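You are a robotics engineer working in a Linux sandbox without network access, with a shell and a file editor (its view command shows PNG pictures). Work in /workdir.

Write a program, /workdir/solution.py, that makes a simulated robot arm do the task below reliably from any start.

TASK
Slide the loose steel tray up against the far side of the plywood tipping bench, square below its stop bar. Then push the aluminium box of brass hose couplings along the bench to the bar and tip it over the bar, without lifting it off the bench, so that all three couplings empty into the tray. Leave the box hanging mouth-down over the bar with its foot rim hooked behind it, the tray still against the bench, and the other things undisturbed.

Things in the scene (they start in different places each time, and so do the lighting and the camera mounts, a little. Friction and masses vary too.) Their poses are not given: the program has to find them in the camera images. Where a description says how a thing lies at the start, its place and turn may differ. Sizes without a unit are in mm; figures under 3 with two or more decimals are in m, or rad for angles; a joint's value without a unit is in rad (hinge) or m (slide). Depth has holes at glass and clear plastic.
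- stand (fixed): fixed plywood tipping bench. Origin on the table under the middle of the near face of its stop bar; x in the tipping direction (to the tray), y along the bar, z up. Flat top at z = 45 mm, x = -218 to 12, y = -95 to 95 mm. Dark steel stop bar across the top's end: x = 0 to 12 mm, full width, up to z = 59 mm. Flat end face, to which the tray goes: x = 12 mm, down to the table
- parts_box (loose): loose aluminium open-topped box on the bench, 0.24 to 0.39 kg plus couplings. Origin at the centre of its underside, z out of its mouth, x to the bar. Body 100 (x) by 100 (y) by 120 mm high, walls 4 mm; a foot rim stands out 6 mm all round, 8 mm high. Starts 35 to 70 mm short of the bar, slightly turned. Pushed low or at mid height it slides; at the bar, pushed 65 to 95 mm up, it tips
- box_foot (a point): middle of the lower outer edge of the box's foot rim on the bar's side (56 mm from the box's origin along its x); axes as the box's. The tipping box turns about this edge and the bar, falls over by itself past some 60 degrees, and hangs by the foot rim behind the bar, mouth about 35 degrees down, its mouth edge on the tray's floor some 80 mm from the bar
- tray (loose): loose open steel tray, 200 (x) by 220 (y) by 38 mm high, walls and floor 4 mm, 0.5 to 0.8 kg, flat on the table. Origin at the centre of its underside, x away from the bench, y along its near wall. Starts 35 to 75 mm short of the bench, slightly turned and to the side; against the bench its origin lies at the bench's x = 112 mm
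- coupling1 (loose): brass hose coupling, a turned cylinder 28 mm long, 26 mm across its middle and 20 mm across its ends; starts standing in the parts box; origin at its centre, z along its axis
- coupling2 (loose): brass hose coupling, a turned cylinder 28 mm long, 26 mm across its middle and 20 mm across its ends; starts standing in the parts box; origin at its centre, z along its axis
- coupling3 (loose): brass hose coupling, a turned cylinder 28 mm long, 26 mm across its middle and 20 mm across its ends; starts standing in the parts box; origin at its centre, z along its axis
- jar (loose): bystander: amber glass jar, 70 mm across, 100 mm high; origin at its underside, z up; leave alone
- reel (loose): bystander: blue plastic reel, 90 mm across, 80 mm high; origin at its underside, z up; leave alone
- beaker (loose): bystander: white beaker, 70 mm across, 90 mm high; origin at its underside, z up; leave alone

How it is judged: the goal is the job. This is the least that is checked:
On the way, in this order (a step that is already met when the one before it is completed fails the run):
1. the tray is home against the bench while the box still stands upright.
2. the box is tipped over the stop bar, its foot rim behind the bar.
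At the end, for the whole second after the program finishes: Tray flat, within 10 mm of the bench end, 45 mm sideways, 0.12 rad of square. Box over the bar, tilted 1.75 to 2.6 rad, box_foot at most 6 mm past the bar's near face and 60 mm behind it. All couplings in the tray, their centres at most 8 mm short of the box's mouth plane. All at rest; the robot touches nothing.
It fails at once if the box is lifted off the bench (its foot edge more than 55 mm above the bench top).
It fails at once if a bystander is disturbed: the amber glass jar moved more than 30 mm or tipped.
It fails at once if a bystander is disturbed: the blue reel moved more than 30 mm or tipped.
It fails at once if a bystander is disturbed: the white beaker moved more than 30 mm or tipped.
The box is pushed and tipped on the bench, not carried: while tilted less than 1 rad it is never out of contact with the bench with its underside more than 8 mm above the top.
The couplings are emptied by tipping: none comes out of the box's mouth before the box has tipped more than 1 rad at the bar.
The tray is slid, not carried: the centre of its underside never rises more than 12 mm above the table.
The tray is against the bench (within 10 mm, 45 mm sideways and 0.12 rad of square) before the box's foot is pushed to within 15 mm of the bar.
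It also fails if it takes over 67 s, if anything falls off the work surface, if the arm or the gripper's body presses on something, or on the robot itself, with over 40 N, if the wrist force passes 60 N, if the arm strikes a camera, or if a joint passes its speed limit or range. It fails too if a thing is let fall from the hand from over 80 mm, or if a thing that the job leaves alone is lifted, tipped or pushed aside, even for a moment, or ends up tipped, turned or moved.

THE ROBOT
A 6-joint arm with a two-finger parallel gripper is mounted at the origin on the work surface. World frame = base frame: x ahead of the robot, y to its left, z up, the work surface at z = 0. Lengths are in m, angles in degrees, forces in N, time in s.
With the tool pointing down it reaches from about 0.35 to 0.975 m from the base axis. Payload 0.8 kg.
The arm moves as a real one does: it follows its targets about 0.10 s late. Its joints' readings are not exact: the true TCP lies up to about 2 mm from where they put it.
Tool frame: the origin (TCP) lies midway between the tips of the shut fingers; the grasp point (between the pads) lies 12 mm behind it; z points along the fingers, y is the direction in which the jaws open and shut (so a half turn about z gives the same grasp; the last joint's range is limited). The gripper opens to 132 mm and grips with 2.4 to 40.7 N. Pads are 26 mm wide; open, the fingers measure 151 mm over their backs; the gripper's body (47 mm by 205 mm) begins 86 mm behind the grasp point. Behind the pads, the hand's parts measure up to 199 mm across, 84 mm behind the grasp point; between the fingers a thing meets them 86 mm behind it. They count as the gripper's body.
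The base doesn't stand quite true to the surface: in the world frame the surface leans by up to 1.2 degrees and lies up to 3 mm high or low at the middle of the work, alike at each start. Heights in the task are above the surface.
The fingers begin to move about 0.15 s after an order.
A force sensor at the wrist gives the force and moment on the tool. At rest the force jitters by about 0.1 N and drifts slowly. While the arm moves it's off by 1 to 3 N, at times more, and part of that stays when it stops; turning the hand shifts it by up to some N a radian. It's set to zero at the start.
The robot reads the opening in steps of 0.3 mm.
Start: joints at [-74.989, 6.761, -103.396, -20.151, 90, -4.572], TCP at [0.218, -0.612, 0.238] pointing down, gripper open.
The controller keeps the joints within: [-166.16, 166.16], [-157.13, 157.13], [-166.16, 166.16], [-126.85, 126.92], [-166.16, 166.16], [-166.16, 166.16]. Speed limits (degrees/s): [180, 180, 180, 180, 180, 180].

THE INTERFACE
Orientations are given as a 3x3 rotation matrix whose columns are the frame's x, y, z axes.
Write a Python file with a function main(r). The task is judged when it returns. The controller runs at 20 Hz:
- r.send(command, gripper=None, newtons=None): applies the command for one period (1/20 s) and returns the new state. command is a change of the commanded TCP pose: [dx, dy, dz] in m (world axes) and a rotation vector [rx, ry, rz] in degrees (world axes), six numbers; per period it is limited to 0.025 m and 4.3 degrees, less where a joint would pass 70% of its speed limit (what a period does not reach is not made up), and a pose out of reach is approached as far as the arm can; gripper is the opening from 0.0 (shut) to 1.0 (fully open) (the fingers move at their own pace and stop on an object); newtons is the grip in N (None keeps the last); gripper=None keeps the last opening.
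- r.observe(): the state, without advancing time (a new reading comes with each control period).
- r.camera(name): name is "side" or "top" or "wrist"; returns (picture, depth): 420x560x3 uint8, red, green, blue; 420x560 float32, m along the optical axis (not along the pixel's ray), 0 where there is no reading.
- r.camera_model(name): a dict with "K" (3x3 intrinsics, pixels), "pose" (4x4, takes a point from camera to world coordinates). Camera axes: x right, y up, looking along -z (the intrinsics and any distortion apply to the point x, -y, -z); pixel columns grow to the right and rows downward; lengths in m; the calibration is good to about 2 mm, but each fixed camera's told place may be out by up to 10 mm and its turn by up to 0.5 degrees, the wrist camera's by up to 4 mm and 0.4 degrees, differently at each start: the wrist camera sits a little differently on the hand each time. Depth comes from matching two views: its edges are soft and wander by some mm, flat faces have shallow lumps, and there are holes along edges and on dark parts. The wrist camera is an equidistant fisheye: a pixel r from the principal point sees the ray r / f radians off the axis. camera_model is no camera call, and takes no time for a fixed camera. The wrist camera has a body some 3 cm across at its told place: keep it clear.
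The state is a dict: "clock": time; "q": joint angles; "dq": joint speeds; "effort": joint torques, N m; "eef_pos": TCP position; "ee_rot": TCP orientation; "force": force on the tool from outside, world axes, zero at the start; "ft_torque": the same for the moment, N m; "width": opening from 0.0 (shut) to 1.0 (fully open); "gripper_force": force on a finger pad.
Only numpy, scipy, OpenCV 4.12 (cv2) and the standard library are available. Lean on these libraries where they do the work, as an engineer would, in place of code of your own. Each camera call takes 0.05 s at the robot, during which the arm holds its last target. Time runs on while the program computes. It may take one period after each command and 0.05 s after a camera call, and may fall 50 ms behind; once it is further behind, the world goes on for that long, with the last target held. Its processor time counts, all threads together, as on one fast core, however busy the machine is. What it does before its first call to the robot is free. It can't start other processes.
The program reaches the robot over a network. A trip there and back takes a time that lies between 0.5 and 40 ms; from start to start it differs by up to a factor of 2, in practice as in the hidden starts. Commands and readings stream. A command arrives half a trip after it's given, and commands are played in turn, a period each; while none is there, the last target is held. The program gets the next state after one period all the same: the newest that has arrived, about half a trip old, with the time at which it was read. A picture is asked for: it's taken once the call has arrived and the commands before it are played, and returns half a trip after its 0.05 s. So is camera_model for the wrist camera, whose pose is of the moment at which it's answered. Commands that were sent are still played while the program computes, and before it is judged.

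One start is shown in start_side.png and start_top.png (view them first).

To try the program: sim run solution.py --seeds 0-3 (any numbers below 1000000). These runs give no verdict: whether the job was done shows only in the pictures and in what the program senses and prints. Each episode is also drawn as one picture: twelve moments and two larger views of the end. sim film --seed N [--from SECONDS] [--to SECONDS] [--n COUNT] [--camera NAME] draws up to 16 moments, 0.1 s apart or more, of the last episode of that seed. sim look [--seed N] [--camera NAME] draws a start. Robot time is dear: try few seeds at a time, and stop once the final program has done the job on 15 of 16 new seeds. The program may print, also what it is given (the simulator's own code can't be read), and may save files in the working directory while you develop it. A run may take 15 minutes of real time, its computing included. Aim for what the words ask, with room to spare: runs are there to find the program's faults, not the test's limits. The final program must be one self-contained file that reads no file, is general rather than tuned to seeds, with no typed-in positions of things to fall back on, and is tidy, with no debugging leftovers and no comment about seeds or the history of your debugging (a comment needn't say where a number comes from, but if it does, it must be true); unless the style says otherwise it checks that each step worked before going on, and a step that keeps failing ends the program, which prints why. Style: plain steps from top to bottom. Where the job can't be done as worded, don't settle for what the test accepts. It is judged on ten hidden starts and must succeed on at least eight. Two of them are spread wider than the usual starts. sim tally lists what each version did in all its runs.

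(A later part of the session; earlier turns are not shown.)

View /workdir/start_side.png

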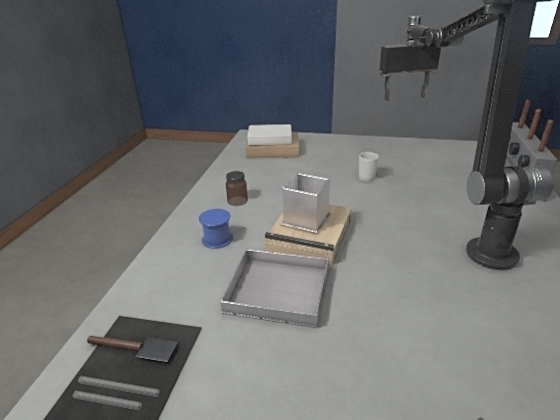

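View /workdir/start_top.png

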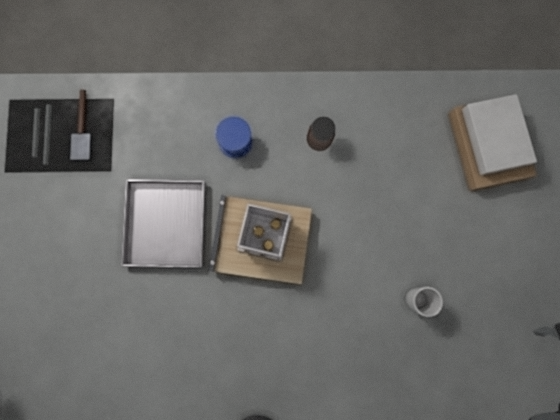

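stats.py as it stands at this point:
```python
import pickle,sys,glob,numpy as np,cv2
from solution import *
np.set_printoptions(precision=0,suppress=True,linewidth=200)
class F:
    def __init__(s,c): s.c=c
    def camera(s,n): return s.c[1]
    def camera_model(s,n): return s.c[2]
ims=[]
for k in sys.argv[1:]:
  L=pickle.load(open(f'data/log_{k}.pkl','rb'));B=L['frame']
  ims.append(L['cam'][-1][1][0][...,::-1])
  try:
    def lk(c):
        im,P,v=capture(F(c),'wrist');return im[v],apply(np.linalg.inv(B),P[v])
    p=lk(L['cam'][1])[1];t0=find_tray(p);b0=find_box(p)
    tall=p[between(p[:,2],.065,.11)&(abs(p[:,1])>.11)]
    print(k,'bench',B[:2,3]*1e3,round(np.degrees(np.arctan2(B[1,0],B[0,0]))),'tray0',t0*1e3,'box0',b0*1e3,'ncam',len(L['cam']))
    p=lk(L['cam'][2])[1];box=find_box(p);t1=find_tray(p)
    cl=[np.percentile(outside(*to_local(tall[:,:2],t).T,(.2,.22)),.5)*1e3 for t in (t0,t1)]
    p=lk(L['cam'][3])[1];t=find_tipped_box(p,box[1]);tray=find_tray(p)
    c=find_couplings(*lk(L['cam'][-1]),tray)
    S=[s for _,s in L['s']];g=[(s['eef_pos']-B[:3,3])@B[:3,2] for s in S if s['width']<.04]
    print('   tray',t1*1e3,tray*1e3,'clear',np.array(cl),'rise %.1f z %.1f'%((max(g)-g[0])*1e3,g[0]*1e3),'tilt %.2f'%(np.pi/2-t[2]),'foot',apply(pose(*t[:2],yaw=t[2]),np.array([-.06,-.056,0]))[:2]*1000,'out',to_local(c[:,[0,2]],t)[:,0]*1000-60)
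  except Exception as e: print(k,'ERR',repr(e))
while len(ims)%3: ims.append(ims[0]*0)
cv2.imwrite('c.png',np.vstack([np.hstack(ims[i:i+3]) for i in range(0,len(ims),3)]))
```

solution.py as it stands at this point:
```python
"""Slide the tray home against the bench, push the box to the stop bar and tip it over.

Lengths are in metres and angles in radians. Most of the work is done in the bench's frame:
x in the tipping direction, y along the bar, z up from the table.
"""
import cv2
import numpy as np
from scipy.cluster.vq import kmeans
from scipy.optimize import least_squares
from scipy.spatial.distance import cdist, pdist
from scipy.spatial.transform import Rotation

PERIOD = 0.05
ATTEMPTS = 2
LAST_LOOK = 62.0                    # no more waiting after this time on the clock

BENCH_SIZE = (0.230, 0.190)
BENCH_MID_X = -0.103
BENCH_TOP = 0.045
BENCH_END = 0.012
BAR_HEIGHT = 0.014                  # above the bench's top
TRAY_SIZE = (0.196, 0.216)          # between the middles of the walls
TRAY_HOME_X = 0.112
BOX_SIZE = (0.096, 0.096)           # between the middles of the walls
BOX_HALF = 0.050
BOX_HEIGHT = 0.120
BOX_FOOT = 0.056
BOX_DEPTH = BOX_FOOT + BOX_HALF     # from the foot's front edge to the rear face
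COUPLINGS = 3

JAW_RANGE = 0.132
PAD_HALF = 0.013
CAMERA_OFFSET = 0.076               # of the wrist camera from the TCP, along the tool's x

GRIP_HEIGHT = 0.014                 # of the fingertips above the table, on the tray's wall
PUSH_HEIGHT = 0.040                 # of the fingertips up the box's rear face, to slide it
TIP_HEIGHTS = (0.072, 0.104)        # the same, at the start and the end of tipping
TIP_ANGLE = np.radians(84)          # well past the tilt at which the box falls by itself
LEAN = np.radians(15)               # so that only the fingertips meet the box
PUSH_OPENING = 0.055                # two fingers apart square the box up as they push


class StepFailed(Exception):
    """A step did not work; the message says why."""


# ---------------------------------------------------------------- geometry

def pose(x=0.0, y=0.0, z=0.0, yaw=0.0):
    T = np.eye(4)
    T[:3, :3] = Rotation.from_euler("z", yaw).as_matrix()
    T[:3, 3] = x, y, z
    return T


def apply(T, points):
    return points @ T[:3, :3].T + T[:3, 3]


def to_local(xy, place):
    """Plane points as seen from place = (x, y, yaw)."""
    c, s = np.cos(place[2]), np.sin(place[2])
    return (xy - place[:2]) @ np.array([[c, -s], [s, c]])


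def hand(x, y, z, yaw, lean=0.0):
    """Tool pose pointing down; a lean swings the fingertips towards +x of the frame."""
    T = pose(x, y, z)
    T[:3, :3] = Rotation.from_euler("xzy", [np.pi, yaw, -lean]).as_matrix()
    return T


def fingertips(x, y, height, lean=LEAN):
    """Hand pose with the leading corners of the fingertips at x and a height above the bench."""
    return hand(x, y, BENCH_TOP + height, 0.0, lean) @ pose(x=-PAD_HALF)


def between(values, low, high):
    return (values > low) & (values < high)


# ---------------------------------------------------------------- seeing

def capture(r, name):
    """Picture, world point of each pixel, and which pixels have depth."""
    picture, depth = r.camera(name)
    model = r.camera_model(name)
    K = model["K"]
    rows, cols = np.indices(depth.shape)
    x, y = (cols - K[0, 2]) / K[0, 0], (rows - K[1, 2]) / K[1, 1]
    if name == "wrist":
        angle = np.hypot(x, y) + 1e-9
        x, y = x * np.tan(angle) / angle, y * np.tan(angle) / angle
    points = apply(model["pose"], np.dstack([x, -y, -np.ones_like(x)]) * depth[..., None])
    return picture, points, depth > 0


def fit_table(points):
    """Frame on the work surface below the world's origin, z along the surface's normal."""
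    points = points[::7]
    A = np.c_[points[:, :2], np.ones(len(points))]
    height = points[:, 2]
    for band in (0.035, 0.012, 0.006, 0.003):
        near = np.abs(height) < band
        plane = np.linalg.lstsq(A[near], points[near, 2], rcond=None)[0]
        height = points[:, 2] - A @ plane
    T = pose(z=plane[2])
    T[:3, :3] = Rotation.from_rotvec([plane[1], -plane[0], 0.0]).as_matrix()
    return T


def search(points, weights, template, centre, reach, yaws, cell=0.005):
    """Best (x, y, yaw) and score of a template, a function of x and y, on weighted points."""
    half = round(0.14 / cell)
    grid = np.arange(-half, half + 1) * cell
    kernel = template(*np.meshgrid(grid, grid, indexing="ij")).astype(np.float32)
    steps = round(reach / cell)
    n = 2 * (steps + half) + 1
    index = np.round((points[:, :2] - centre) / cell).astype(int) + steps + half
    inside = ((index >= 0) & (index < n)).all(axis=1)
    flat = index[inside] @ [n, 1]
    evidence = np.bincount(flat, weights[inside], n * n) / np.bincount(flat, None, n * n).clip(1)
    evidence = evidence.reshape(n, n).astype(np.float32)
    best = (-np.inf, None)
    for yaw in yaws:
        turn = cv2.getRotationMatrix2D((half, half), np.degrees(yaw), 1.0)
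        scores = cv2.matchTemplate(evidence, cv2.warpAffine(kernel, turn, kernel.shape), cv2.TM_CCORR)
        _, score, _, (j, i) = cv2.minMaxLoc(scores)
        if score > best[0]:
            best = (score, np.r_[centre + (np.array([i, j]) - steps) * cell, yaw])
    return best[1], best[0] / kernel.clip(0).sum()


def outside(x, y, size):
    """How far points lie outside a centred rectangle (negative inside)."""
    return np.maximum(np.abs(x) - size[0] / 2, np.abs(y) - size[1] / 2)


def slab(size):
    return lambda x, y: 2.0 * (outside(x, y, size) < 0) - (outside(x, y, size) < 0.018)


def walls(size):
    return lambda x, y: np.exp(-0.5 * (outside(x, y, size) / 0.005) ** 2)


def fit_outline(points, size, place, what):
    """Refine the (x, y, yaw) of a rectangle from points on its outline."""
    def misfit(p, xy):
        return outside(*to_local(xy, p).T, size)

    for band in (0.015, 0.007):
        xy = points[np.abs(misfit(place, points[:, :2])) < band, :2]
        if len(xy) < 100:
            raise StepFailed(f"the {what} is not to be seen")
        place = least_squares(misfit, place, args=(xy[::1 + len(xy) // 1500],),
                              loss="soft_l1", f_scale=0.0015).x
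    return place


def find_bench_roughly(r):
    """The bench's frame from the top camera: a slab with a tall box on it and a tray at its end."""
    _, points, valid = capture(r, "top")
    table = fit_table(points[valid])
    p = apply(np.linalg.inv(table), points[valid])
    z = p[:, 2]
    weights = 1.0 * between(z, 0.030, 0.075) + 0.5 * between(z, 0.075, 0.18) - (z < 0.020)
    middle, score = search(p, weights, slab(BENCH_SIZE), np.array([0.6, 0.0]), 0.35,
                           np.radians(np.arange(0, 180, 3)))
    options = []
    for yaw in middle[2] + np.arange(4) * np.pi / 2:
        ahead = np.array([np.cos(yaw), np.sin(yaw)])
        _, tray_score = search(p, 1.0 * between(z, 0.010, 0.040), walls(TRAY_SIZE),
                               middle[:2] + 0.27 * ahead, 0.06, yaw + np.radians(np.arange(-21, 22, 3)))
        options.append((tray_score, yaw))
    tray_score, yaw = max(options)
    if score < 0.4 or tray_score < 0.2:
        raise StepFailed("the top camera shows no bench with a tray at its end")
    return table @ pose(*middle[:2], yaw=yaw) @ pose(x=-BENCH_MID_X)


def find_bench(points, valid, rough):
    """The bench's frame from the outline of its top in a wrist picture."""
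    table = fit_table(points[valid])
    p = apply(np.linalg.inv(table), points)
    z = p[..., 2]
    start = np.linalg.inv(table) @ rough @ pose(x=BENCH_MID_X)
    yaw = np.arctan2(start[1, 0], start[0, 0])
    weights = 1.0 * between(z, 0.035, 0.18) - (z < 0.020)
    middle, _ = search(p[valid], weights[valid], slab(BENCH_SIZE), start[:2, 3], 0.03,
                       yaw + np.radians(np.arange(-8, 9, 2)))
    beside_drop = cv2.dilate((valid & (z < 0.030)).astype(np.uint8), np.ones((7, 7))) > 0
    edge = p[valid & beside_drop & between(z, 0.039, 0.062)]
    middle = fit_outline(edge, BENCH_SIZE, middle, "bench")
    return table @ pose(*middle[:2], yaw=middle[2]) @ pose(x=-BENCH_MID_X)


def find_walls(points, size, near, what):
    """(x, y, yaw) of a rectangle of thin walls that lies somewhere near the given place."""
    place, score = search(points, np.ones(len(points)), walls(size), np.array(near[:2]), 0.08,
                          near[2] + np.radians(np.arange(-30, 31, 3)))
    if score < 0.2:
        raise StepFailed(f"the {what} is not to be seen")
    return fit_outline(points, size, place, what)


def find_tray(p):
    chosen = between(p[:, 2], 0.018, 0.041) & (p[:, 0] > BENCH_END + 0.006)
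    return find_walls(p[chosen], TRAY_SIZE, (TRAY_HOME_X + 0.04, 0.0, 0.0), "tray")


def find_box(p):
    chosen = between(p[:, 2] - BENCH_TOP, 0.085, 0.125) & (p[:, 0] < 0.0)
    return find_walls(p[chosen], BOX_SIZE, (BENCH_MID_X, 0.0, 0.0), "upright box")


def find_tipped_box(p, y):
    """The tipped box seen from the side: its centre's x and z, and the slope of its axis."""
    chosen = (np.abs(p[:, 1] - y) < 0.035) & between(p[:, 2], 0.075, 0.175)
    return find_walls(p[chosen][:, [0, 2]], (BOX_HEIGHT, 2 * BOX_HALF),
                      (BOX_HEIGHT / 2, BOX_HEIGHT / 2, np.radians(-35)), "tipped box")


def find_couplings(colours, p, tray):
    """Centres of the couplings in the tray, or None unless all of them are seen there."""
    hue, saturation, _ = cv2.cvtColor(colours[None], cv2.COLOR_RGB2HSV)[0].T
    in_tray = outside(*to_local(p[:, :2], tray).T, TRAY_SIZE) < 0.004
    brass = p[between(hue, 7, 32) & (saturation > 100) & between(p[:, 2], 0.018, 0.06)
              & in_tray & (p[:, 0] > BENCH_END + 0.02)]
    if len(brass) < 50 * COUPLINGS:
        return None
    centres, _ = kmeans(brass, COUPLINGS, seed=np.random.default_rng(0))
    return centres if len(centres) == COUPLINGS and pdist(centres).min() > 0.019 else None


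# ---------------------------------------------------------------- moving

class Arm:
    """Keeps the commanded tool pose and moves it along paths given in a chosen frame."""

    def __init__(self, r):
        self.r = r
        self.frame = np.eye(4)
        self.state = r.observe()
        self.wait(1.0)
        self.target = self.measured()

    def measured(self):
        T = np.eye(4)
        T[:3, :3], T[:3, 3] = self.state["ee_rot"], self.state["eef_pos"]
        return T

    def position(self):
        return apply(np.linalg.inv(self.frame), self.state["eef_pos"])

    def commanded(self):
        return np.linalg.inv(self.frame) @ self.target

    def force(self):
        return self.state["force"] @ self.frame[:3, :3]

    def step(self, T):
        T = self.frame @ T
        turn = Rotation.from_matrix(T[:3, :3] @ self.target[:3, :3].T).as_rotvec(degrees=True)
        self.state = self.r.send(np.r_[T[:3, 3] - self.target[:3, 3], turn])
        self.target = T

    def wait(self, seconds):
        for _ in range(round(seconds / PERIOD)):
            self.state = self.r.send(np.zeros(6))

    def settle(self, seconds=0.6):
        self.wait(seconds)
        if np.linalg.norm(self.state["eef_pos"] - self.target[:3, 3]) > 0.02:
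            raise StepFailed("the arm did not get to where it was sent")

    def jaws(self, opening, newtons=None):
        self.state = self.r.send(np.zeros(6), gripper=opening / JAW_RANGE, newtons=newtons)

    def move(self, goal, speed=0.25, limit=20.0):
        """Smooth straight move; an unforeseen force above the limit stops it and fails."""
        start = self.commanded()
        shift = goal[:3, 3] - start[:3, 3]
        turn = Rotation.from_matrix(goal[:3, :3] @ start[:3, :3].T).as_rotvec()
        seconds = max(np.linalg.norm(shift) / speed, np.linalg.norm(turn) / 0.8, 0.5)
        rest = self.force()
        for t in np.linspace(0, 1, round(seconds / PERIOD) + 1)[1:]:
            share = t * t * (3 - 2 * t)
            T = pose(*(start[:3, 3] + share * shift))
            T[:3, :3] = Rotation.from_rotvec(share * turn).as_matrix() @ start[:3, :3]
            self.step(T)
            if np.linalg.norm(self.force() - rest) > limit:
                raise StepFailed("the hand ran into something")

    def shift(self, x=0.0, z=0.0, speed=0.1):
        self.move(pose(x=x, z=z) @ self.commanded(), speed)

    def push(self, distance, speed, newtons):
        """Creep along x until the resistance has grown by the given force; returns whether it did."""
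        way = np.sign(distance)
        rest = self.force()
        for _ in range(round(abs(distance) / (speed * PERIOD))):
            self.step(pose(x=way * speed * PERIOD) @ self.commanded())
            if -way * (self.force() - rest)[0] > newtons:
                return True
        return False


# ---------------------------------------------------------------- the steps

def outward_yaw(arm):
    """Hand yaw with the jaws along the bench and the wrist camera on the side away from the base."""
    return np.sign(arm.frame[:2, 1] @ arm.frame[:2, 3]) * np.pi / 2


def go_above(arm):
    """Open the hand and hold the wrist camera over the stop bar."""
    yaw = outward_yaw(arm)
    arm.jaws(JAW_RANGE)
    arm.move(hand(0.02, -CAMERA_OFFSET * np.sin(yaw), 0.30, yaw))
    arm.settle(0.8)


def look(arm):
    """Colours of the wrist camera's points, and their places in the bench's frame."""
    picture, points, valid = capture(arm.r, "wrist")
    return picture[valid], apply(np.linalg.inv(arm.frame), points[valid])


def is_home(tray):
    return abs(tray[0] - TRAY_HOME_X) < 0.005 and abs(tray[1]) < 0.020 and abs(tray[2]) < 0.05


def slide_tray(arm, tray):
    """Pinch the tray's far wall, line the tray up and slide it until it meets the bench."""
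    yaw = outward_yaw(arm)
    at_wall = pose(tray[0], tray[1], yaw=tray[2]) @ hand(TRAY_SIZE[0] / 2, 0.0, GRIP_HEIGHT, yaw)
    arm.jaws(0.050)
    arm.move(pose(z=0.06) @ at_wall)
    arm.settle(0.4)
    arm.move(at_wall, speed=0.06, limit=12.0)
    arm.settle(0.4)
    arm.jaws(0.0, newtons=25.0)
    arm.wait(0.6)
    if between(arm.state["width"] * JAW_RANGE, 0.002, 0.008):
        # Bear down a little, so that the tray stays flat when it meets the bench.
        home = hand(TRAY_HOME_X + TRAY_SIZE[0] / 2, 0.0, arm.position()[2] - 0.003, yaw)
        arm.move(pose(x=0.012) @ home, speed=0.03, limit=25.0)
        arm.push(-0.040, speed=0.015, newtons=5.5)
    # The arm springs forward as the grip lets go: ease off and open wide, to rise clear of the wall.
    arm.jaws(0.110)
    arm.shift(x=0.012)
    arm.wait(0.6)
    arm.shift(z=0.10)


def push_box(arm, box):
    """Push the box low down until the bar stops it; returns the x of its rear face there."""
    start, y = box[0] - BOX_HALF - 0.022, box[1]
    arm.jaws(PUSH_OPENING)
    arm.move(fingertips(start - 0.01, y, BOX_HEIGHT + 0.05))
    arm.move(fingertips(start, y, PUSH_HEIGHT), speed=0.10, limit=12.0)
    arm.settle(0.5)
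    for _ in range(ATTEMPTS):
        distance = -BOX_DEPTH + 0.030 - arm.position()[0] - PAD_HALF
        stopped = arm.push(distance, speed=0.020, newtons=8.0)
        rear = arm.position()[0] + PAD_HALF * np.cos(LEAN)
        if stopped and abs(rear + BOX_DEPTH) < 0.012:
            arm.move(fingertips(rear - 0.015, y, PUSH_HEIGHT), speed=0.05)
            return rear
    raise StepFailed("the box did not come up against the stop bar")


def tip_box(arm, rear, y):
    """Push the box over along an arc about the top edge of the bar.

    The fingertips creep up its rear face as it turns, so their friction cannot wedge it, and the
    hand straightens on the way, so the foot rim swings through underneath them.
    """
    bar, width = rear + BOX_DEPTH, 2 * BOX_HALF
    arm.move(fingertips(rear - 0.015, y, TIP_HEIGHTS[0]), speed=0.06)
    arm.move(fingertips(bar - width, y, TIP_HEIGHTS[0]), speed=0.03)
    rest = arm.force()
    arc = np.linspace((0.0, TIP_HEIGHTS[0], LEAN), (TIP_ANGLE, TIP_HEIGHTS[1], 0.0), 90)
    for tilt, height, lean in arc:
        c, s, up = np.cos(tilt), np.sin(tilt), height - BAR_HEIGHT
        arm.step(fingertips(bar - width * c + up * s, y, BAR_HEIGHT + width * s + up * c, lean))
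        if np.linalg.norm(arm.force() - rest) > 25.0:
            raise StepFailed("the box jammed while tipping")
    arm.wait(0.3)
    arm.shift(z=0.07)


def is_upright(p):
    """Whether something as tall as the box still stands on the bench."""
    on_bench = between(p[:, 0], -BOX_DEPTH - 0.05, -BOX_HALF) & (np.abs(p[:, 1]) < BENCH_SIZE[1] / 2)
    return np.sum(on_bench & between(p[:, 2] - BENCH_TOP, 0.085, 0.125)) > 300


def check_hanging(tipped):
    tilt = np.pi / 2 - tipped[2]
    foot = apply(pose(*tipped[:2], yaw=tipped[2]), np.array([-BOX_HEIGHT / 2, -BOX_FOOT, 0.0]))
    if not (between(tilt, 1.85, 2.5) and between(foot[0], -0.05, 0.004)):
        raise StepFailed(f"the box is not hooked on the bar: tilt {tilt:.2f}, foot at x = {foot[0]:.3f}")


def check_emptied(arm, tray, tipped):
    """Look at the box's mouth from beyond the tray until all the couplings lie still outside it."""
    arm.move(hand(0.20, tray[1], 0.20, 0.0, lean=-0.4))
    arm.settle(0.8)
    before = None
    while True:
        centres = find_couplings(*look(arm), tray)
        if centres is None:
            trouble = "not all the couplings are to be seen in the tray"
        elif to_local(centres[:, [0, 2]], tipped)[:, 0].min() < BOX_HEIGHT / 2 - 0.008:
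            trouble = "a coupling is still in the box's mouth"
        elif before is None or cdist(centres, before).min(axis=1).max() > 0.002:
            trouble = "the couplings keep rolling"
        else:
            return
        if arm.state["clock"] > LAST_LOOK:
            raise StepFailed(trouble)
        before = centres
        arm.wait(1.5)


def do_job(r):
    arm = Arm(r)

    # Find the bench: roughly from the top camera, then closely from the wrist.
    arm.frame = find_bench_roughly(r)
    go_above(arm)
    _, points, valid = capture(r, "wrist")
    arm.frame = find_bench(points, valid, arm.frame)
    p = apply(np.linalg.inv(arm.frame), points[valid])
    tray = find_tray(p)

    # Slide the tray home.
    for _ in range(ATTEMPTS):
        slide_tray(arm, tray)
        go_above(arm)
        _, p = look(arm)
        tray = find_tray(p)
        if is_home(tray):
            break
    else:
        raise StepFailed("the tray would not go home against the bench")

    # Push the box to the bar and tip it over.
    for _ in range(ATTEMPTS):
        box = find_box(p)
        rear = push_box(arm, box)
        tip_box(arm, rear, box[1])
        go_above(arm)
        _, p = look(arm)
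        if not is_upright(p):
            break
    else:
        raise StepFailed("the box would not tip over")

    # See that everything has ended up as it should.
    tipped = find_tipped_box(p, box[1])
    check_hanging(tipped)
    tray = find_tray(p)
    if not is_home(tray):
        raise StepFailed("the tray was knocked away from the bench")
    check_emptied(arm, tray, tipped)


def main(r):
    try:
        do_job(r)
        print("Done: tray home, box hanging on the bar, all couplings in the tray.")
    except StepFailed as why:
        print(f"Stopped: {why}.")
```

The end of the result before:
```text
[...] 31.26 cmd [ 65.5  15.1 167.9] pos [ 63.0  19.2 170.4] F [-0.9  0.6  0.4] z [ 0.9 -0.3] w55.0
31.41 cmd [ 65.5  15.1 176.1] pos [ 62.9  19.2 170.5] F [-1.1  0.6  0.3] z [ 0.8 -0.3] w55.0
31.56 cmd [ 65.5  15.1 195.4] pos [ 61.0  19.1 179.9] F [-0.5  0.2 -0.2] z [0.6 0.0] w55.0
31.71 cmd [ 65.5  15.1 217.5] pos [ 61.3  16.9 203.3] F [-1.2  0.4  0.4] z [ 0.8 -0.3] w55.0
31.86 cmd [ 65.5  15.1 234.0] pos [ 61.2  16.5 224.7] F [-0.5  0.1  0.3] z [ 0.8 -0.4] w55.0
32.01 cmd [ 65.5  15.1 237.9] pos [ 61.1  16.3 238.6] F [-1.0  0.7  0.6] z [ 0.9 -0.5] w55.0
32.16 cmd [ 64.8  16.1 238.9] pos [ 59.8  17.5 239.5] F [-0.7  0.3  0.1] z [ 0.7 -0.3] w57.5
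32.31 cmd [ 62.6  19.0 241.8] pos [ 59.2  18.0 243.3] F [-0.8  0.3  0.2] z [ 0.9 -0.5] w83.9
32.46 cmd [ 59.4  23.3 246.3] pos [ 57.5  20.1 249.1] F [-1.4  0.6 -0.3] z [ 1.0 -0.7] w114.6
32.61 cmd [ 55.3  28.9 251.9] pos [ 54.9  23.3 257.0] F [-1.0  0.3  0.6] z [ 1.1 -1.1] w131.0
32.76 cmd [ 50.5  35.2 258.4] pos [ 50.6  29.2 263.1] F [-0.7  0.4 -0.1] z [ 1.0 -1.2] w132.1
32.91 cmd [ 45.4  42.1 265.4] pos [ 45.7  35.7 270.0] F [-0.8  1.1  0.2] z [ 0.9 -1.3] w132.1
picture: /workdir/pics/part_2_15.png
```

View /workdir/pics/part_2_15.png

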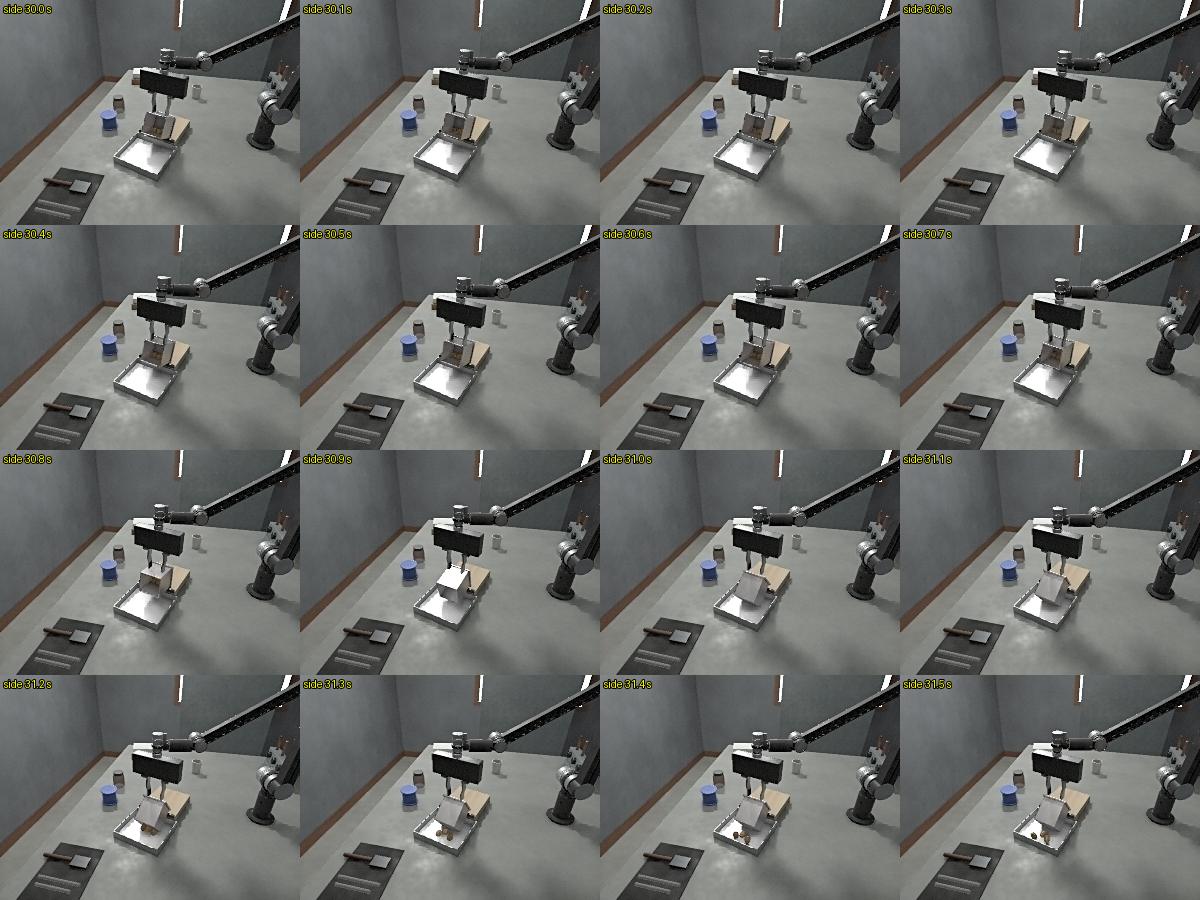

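```bash
cd /workdir; python3 - <<'E'
import pickle,numpy as np,cv2
L=pickle.load(open('data/log_398196.pkl','rb'))
cv2.imwrite('c.png',np.hstack([L['cam'][i][1][0][...,::-1] for i in (0,1,2)]))
from solution import *
import glob
class F:
    def __init__(s,c): s.c=c
    def camera(s,n): return s.c[1]
    def camera_model(s,n): return s.c[2]
for f in glob.glob('data/log*'):
    L=pickle.load(open(f,'rb'));B=L['frame']
    im,P,v=capture(F(L['cam'][0]),'top');b=v&(im[...,2].astype(int)-im[...,0]>50)&(P[...,2]>.06)
    c=np.median(P[b],0);q=apply(np.linalg.inv(B),c)
    im,P,v=capture(F(L['cam'][1]),'wrist');p=apply(np.linalg.inv(B),P[v]);t=find_tray(p)
    o=p[between(p[:,2],.065,.12)&(abs(p[:,1])>.105)&between(p[:,0],0,.28)]
    print(f,c[:2].round(3),q[:2].round(3),'tray-reel %.3f bench-reel %.3f'%(np.hypot(*(q[:2]-t[:2])),np.hypot(*q[:2])),len(o),np.sort(abs(o[:,1]))[[0,10,50]].round(3) if len(o)>50 else '')
E
```

View /workdir/c.png

```text
data/log_383975.pkl [0.806 0.001] [-0.054 -0.238] tray-reel 0.312 bench-reel 0.244 15 
data/log_366193.pkl [0.839 0.016] [ 0.165 -0.183] tray-reel 0.178 bench-reel 0.246 460 [0.147 0.147 0.149]
data/log_403380.pkl [0.877 0.037] [ 0.196 -0.221] tray-reel 0.207 bench-reel 0.295 11 
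data/log_400513.pkl [0.828 0.043] [-0.001 -0.3  ] tray-reel 0.346 bench-reel 0.300 16 
data/log_387018.pkl [0.774 0.069] [ 0.192 -0.253] tray-reel 0.267 bench-reel 0.317 13 
data/log_396985.pkl [ 0.77  -0.005] [ 0.048 -0.323] tray-reel 0.348 bench-reel 0.327 20 
data/log_398752.pkl [ 0.776 -0.018] [-0.026 -0.305] tray-reel 0.345 bench-reel 0.306 20 
data/log_371038.pkl [0.746 0.048] [ 0.174 -0.188] tray-reel 0.205 bench-reel 0.256 543 [0.144 0.155 0.156]
data/log_364337.pkl [0.782 0.074] [-0.056 -0.178] tray-reel 0.277 bench-reel 0.186 16 
data/log_398196.pkl [nan nan] [nan nan] tray-reel nan bench-reel nan 1959 [0.122 0.122 0.123]
data/log_375921.pkl [0.785 0.046] [ 0.004 -0.29 ] tray-reel 0.321 bench-reel 0.290 22 
data/log_379146.pkl [ 0.783 -0.004] [ 0.044 -0.272] tray-reel 0.307 bench-reel 0.276 15 
numpy/_core/fromnumeric.py:3860: RuntimeWarning: Mean of empty slice.
  return _methods._mean(a, axis=axis, dtype=dtype,
numpy/_core/_methods.py:136: RuntimeWarning: invalid value encountered in divide
  ret = um.true_divide(
```

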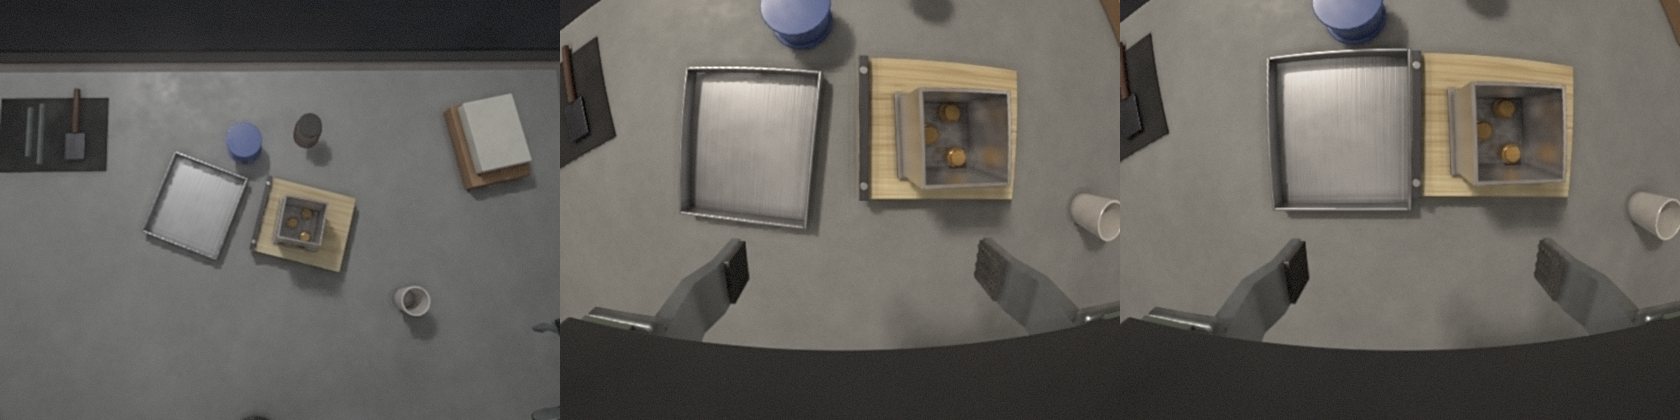

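```bash
cd /workdir; python3 - <<'E'
s=open('solution.py').read()
def rep(a,b):
    global s
    assert s.count(a)==1,a
    s=s.replace(a,b)
rep('''def is_home(tray):
    return abs(tray[0] - TRAY_HOME_X) < 0.005 and abs(tray[1]) < 0.020 and abs(tray[2]) < 0.05


def slide_tray(arm, tray):''','''def choose_home_y(p, tray):
    """Where along the bar the tray goes: the middle, or just off it to keep clear of a bystander."""
    tall = between(p[:, 2], 0.065, 0.11) & between(p[:, 0], BENCH_END, tray[0] + TRAY_SIZE[0] / 2)
    home_y = 0.0
    for side in (1, -1):
        offsets = side * p[tall, 1]
        offsets = np.sort(offsets[offsets > BENCH_SIZE[1] / 2])
        if len(offsets) > 100:
            nearest = offsets[30]           # not the very nearest, which may be stray points
            home_y -= side * np.clip(TRAY_SIZE[1] / 2 + TRAY_CLEARANCE - nearest, 0.0, 0.022)
    return home_y


def is_home(tray, home_y):
    return abs(tray[0] - TRAY_HOME_X) < 0.005 and abs(tray[1] - home_y) < 0.015 and abs(tray[2]) < 0.05


def slide_tray(arm, tray, home_y):''')
rep("TRAY_SIZE[0] / 2, 0.0, arm.position()[2]","TRAY_SIZE[0] / 2, home_y, arm.position()[2]")
rep("GRIP_HEIGHT = ","TRAY_CLEARANCE = 0.018              # wanted between the tray and a bystander\nGRIP_HEIGHT = ")
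rep('''    tray = find_tray(p)

    # Slide the tray home.
''','''
    # Slide the tray home.
    tray = find_tray(p)
    home_y = choose_home_y(p, tray)
''')
rep("        slide_tray(arm, tray)","        slide_tray(arm, tray, home_y)")
rep("if is_home(tray):","if is_home(tray, home_y):")
rep("if not is_home(tray):","if not is_home(tray, home_y):")
open('solution.py','w').write(s)
E
python3 - <<'E'
import pickle,glob
from solution import *
class F:
    def __init__(s,c): s.c=c
    def camera(s,n): return s.c[1]
    def camera_model(s,n): return s.c[2]
for f in glob.glob('data/log*'):
    L=pickle.load(open(f,'rb'));B=L['frame']
    im,P,v=capture(F(L['cam'][1]),'wrist');p=apply(np.linalg.inv(B),P[v]);print(f,choose_home_y(p,find_tray(p)))
E
cat solution.py wrap.txt > dev.py; sim run dev.py --seeds 100-107 | tee out.txt | grep -v drawn; python3 stats.py $(grep ' log ' out.txt | awk '{print $2}')
```

View /workdir/c.png

```text
data/log_383975.pkl 0.0
data/log_366193.pkl 0.0
data/log_403380.pkl 0.0
data/log_400513.pkl 0.0
data/log_387018.pkl 0.0
data/log_396985.pkl 0.0
data/log_398752.pkl 0.0
data/log_371038.pkl 0.0
data/log_364337.pkl 0.0
data/log_398196.pkl 0.003008196384957418
data/log_375921.pkl 0.0
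data/log_379146.pkl 0.0
seed 100: ran (40.72 s, 0.33 s of it while the program computed)
  peaks (forces smoothed over 0.04 s; joint_speed as a share of its limit): {'wrist_N': 13.7, 'joint_speed': 0.54}
  printed:
    Done: tray home, box hanging on the bar, all couplings in the tray.
    log 393678
seed 101: ran (39.49 s, 0.33 s of it while the program computed)
  peaks (forces smoothed over 0.04 s; joint_speed as a share of its limit): {'wrist_N': 14.95, 'joint_speed': 0.49}
  printed:
    Done: tray home, box hanging on the bar, all couplings in the tray.
    log 379566
seed 102: ran (39.73 s, 0.37 s of it while the program computed)
  peaks (forces smoothed over 0.04 s; joint_speed as a share of its limit): {'wrist_N': 12.96, 'joint_speed': 0.49}
  printed:
    Done: tray home, box hanging on the bar, all couplings in the tray.
    log 377375
seed 103: ran (40.08 s, 0.27 s of it while the program computed)
  peaks (forces smoothed over 0.04 s; joint_speed as a share of its limit): {'wrist_N': 15.38, 'joint_speed': 0.44}
  printed:
    Done: tray home, box hanging on the bar, all couplings in the tray.
    log 385973
seed 104: ran (40.06 s, 0.33 s of it while the program computed)
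  peaks (forces smoothed over 0.04 s; joint_speed as a share of its limit): {'wrist_N': 13.46, 'joint_speed': 0.53}
  printed:
    Done: tray home, box hanging on the bar, all couplings in the tray.
    log 399083
seed 105: ran (39.85 s, 0.29 s of it while the program computed)
  peaks (forces smoothed over 0.04 s; joint_speed as a share of its limit): {'wrist_N': 12.98, 'joint_speed': 0.54}
  printed:
    Done: tray home, box hanging on the bar, all couplings in the tray.
    log 374426
seed 106: ran (41.94 s, 0.23 s of it while the program computed)
  peaks (forces smoothed over 0.04 s; joint_speed as a share of its limit): {'wrist_N': 13.54, 'joint_speed': 0.48}
  printed:
    Done: tray home, box hanging on the bar, all couplings in the tray.
    log 372836
seed 107: ran (39.96 s, 0.23 s of it while the program computed)
  peaks (forces smoothed over 0.04 s; joint_speed as a share of its limit): {'wrist_N': 11.02, 'joint_speed': 0.48}
  printed:
    Done: tray home, box hanging on the bar, all couplings in the tray.
    log 368409
8 run
393678 bench [504.  -8.] 73 tray0 [187.   7. 136.] box0 [-98. -12. -51.] ncam 6
   tray [113.   1.   9.] [113.   1.   7.] clear [38. 40.] rise 0.1 z 17.3 tilt 2.23 foot [-12.  72.] out [43. 59. 70.]
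379566 bench [454. -48.] 95 tray0 [159.  14. -56.] box0 [-90. -10.  36.] ncam 6
   tray [112.  -0.   1.] [112.  -0.  -0.] clear [43. 57.] rise 1.0 z 17.2 tilt 2.22 foot [-13.  71.] out [55. 39. 59.]
377375 bench [578. -46.] 83 tray0 [174.  -2.  13.] box0 [-89. -10. -59.] ncam 6
   tray [113.  -1.   7.] [112.  -1.   5.] clear [111. 109.] rise 0.3 z 17.1 tilt 2.23 foot [-14.  72.] out [35. 39. 15.]
385973 bench [ 607. -146.] 103 tray0 [181. -14.  61.] box0 [-99.  -3.  82.] ncam 6
   tray [112.  -2.   7.] [112.  -2.   4.] clear [69. 60.] rise 0.1 z 16.3 tilt 2.22 foot [-13.  71.] out [31. 13. 30.]
399083 bench [518. -42.] 77 tray0 [163.   8. -38.] box0 [-99.  13.   7.] ncam 6
   tray [112.   4.  -1.] [112.   3.  -3.] clear [116. 117.] rise 0.1 z 17.5 tilt 2.24 foot [-14.  73.] out [37. 38. 40.]
374426 bench [446.  75.] 91 tray0 [162. -13.   7.] box0 [-101.   -8.   54.] ncam 6
   tray [114.  -3.  18.] [113.  -3.  13.] clear [35. 24.] rise 1.8 z 17.4 tilt 2.23 foot [-14.  72.] out [38. 39. 43.]
372836 bench [604. -35.] 89 tray0 [ 186.  -16. -110.] box0 [-111.  -15. -134.] ncam 6
   tray [115.   1.  14.] [115.   1.  11.] clear [103.  82.] rise 0.4 z 17.2 tilt 2.21 foot [-10.  70.] out [44. 56. 69.]
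368409 bench [450. -78.] 100 tray0 [167. -19. 135.] box0 [-117.   13.  -92.] ncam 6
   tray [114.  -1.  -6.] [114.  -2.  -8.] clear [80. 61.] rise 0.1 z 16.5 tilt 2.24 foot [-13.  73.] out [14. 34. 32.]
```

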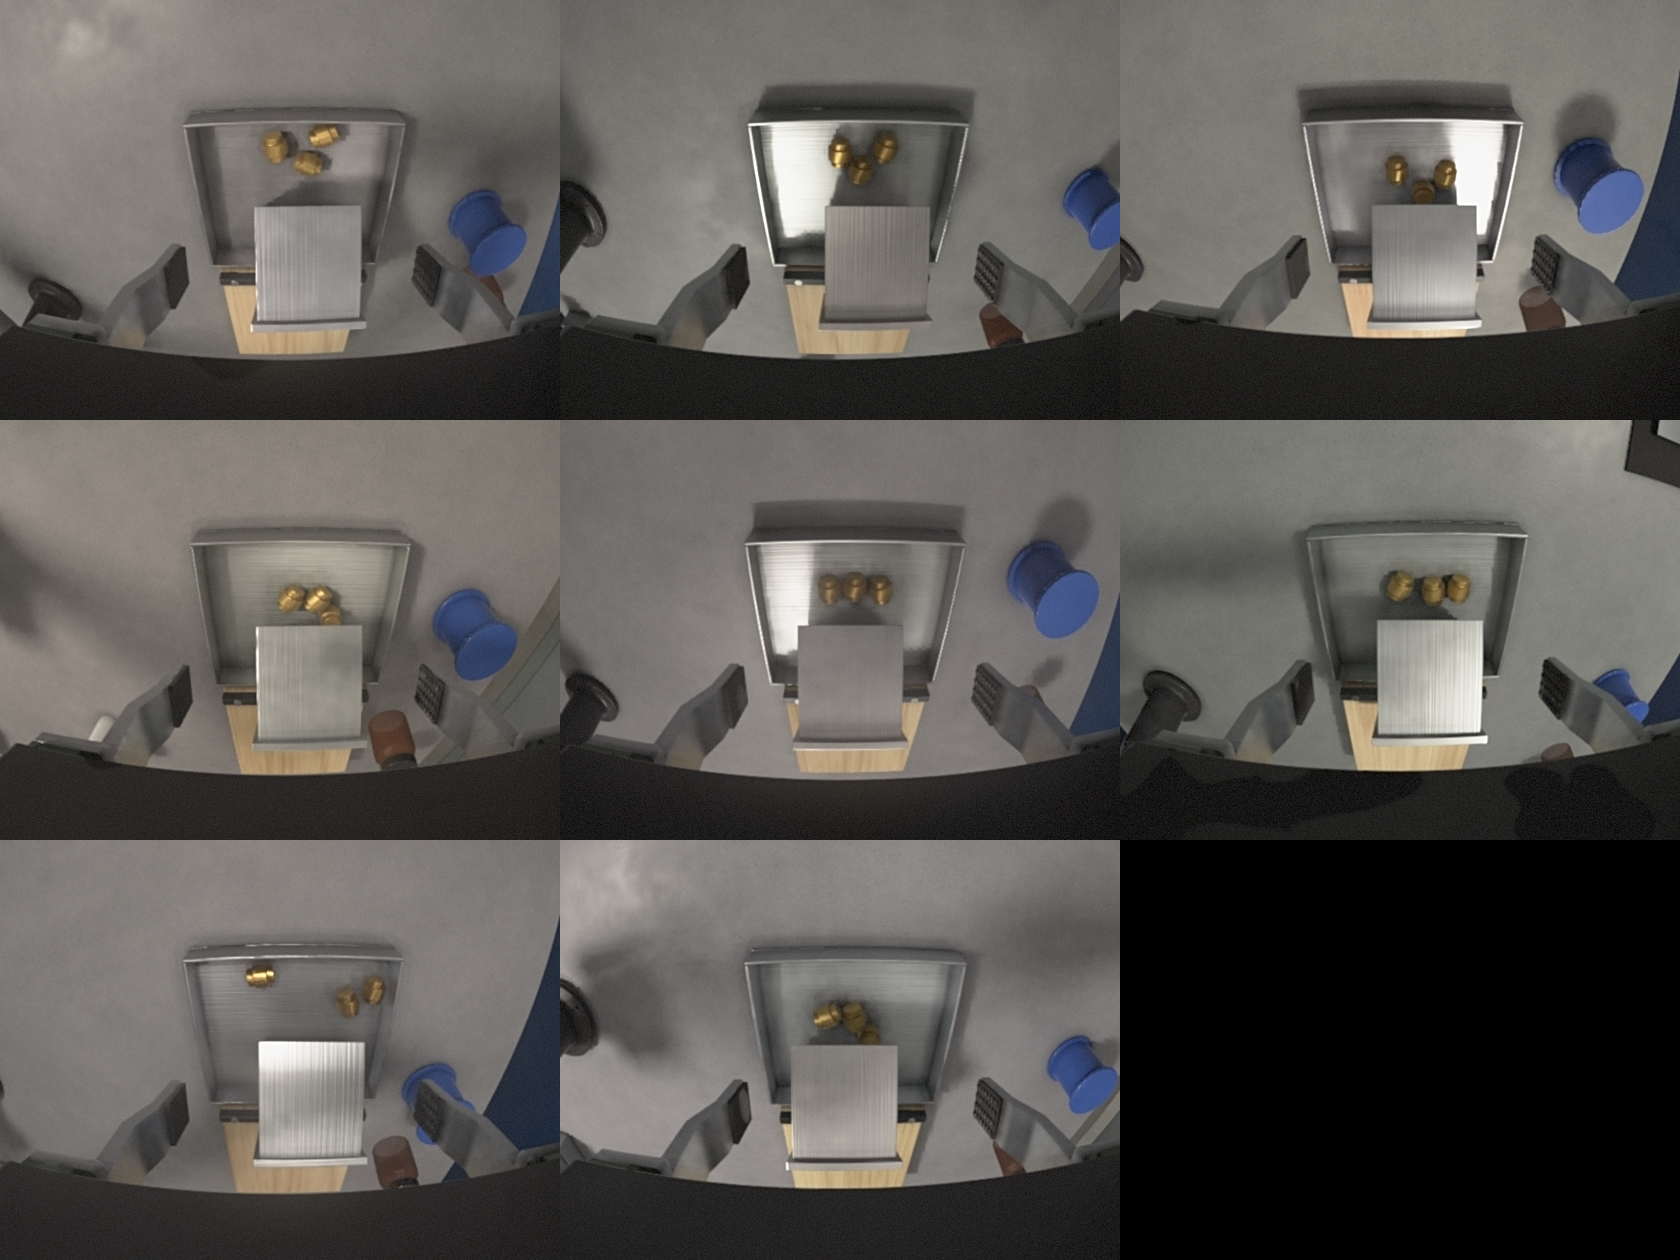

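```bash
cd /workdir; sim run solution.py --seeds 108-115 | tee out.txt | grep -v drawn; python3 - <<'E'
import re,cv2,numpy as np
f=re.findall(r'picture: (\S+)',open('out.txt').read());print(f)
ims=[cv2.resize(cv2.imread(x)[675:],(960,360)) for x in f]
cv2.imwrite('c.png',np.vstack([np.hstack(ims[i:i+2]) for i in range(0,len(ims),2)]))
E
```

View /workdir/c.png

```text
seed 108: ran (39.75 s, 0.28 s of it while the program computed)
  peaks (forces smoothed over 0.04 s; joint_speed as a share of its limit): {'wrist_N': 12.53, 'joint_speed': 0.48}
  printed:
    Done: tray home, box hanging on the bar, all couplings in the tray.
seed 109: ran (40.23 s, 0.27 s of it while the program computed)
  peaks (forces smoothed over 0.04 s; joint_speed as a share of its limit): {'wrist_N': 13.89, 'joint_speed': 0.54}
  printed:
    Done: tray home, box hanging on the bar, all couplings in the tray.
seed 110: ran (42.21 s, 0.23 s of it while the program computed)
  peaks (forces smoothed over 0.04 s; joint_speed as a share of its limit): {'wrist_N': 13.85, 'joint_speed': 0.49}
  printed:
    Done: tray home, box hanging on the bar, all couplings in the tray.
seed 111: ran (40.66 s, 0.32 s of it while the program computed)
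  peaks (forces smoothed over 0.04 s; joint_speed as a share of its limit): {'wrist_N': 11.75, 'joint_speed': 0.47}
  printed:
    Done: tray home, box hanging on the bar, all couplings in the tray.
seed 112: ran (40.58 s, 0.3 s of it while the program computed)
  peaks (forces smoothed over 0.04 s; joint_speed as a share of its limit): {'wrist_N': 11.56, 'joint_speed': 0.52}
  printed:
    Done: tray home, box hanging on the bar, all couplings in the tray.
seed 113: ran (41.82 s, 0.3 s of it while the program computed)
  peaks (forces smoothed over 0.04 s; joint_speed as a share of its limit): {'wrist_N': 16.4, 'joint_speed': 0.49}
  printed:
    Done: tray home, box hanging on the bar, all couplings in the tray.
seed 114: ran (10.33 s, 0.17 s of it while the program computed)
  peaks (forces smoothed over 0.04 s; joint_speed as a share of its limit): {'wrist_N': 31.33, 'joint_speed': 0.23}
  printed:
    Stopped: the hand ran into something.
seed 115: ran (40.03 s, 0.33 s of it while the program computed)
  peaks (forces smoothed over 0.04 s; joint_speed as a share of its limit): {'wrist_N': 13.39, 'joint_speed': 0.46}
  printed:
    Done: tray home, box hanging on the bar, all couplings in the tray.
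8 run
['/workdir/pics/film_37_108.png', '/workdir/pics/film_37_109.png', '/workdir/pics/film_37_110.png', '/workdir/pics/film_37_111.png', '/workdir/pics/film_37_112.png', '/workdir/pics/film_37_113.png', '/workdir/pics/film_37_114.png', '/workdir/pics/film_37_115.png']
```

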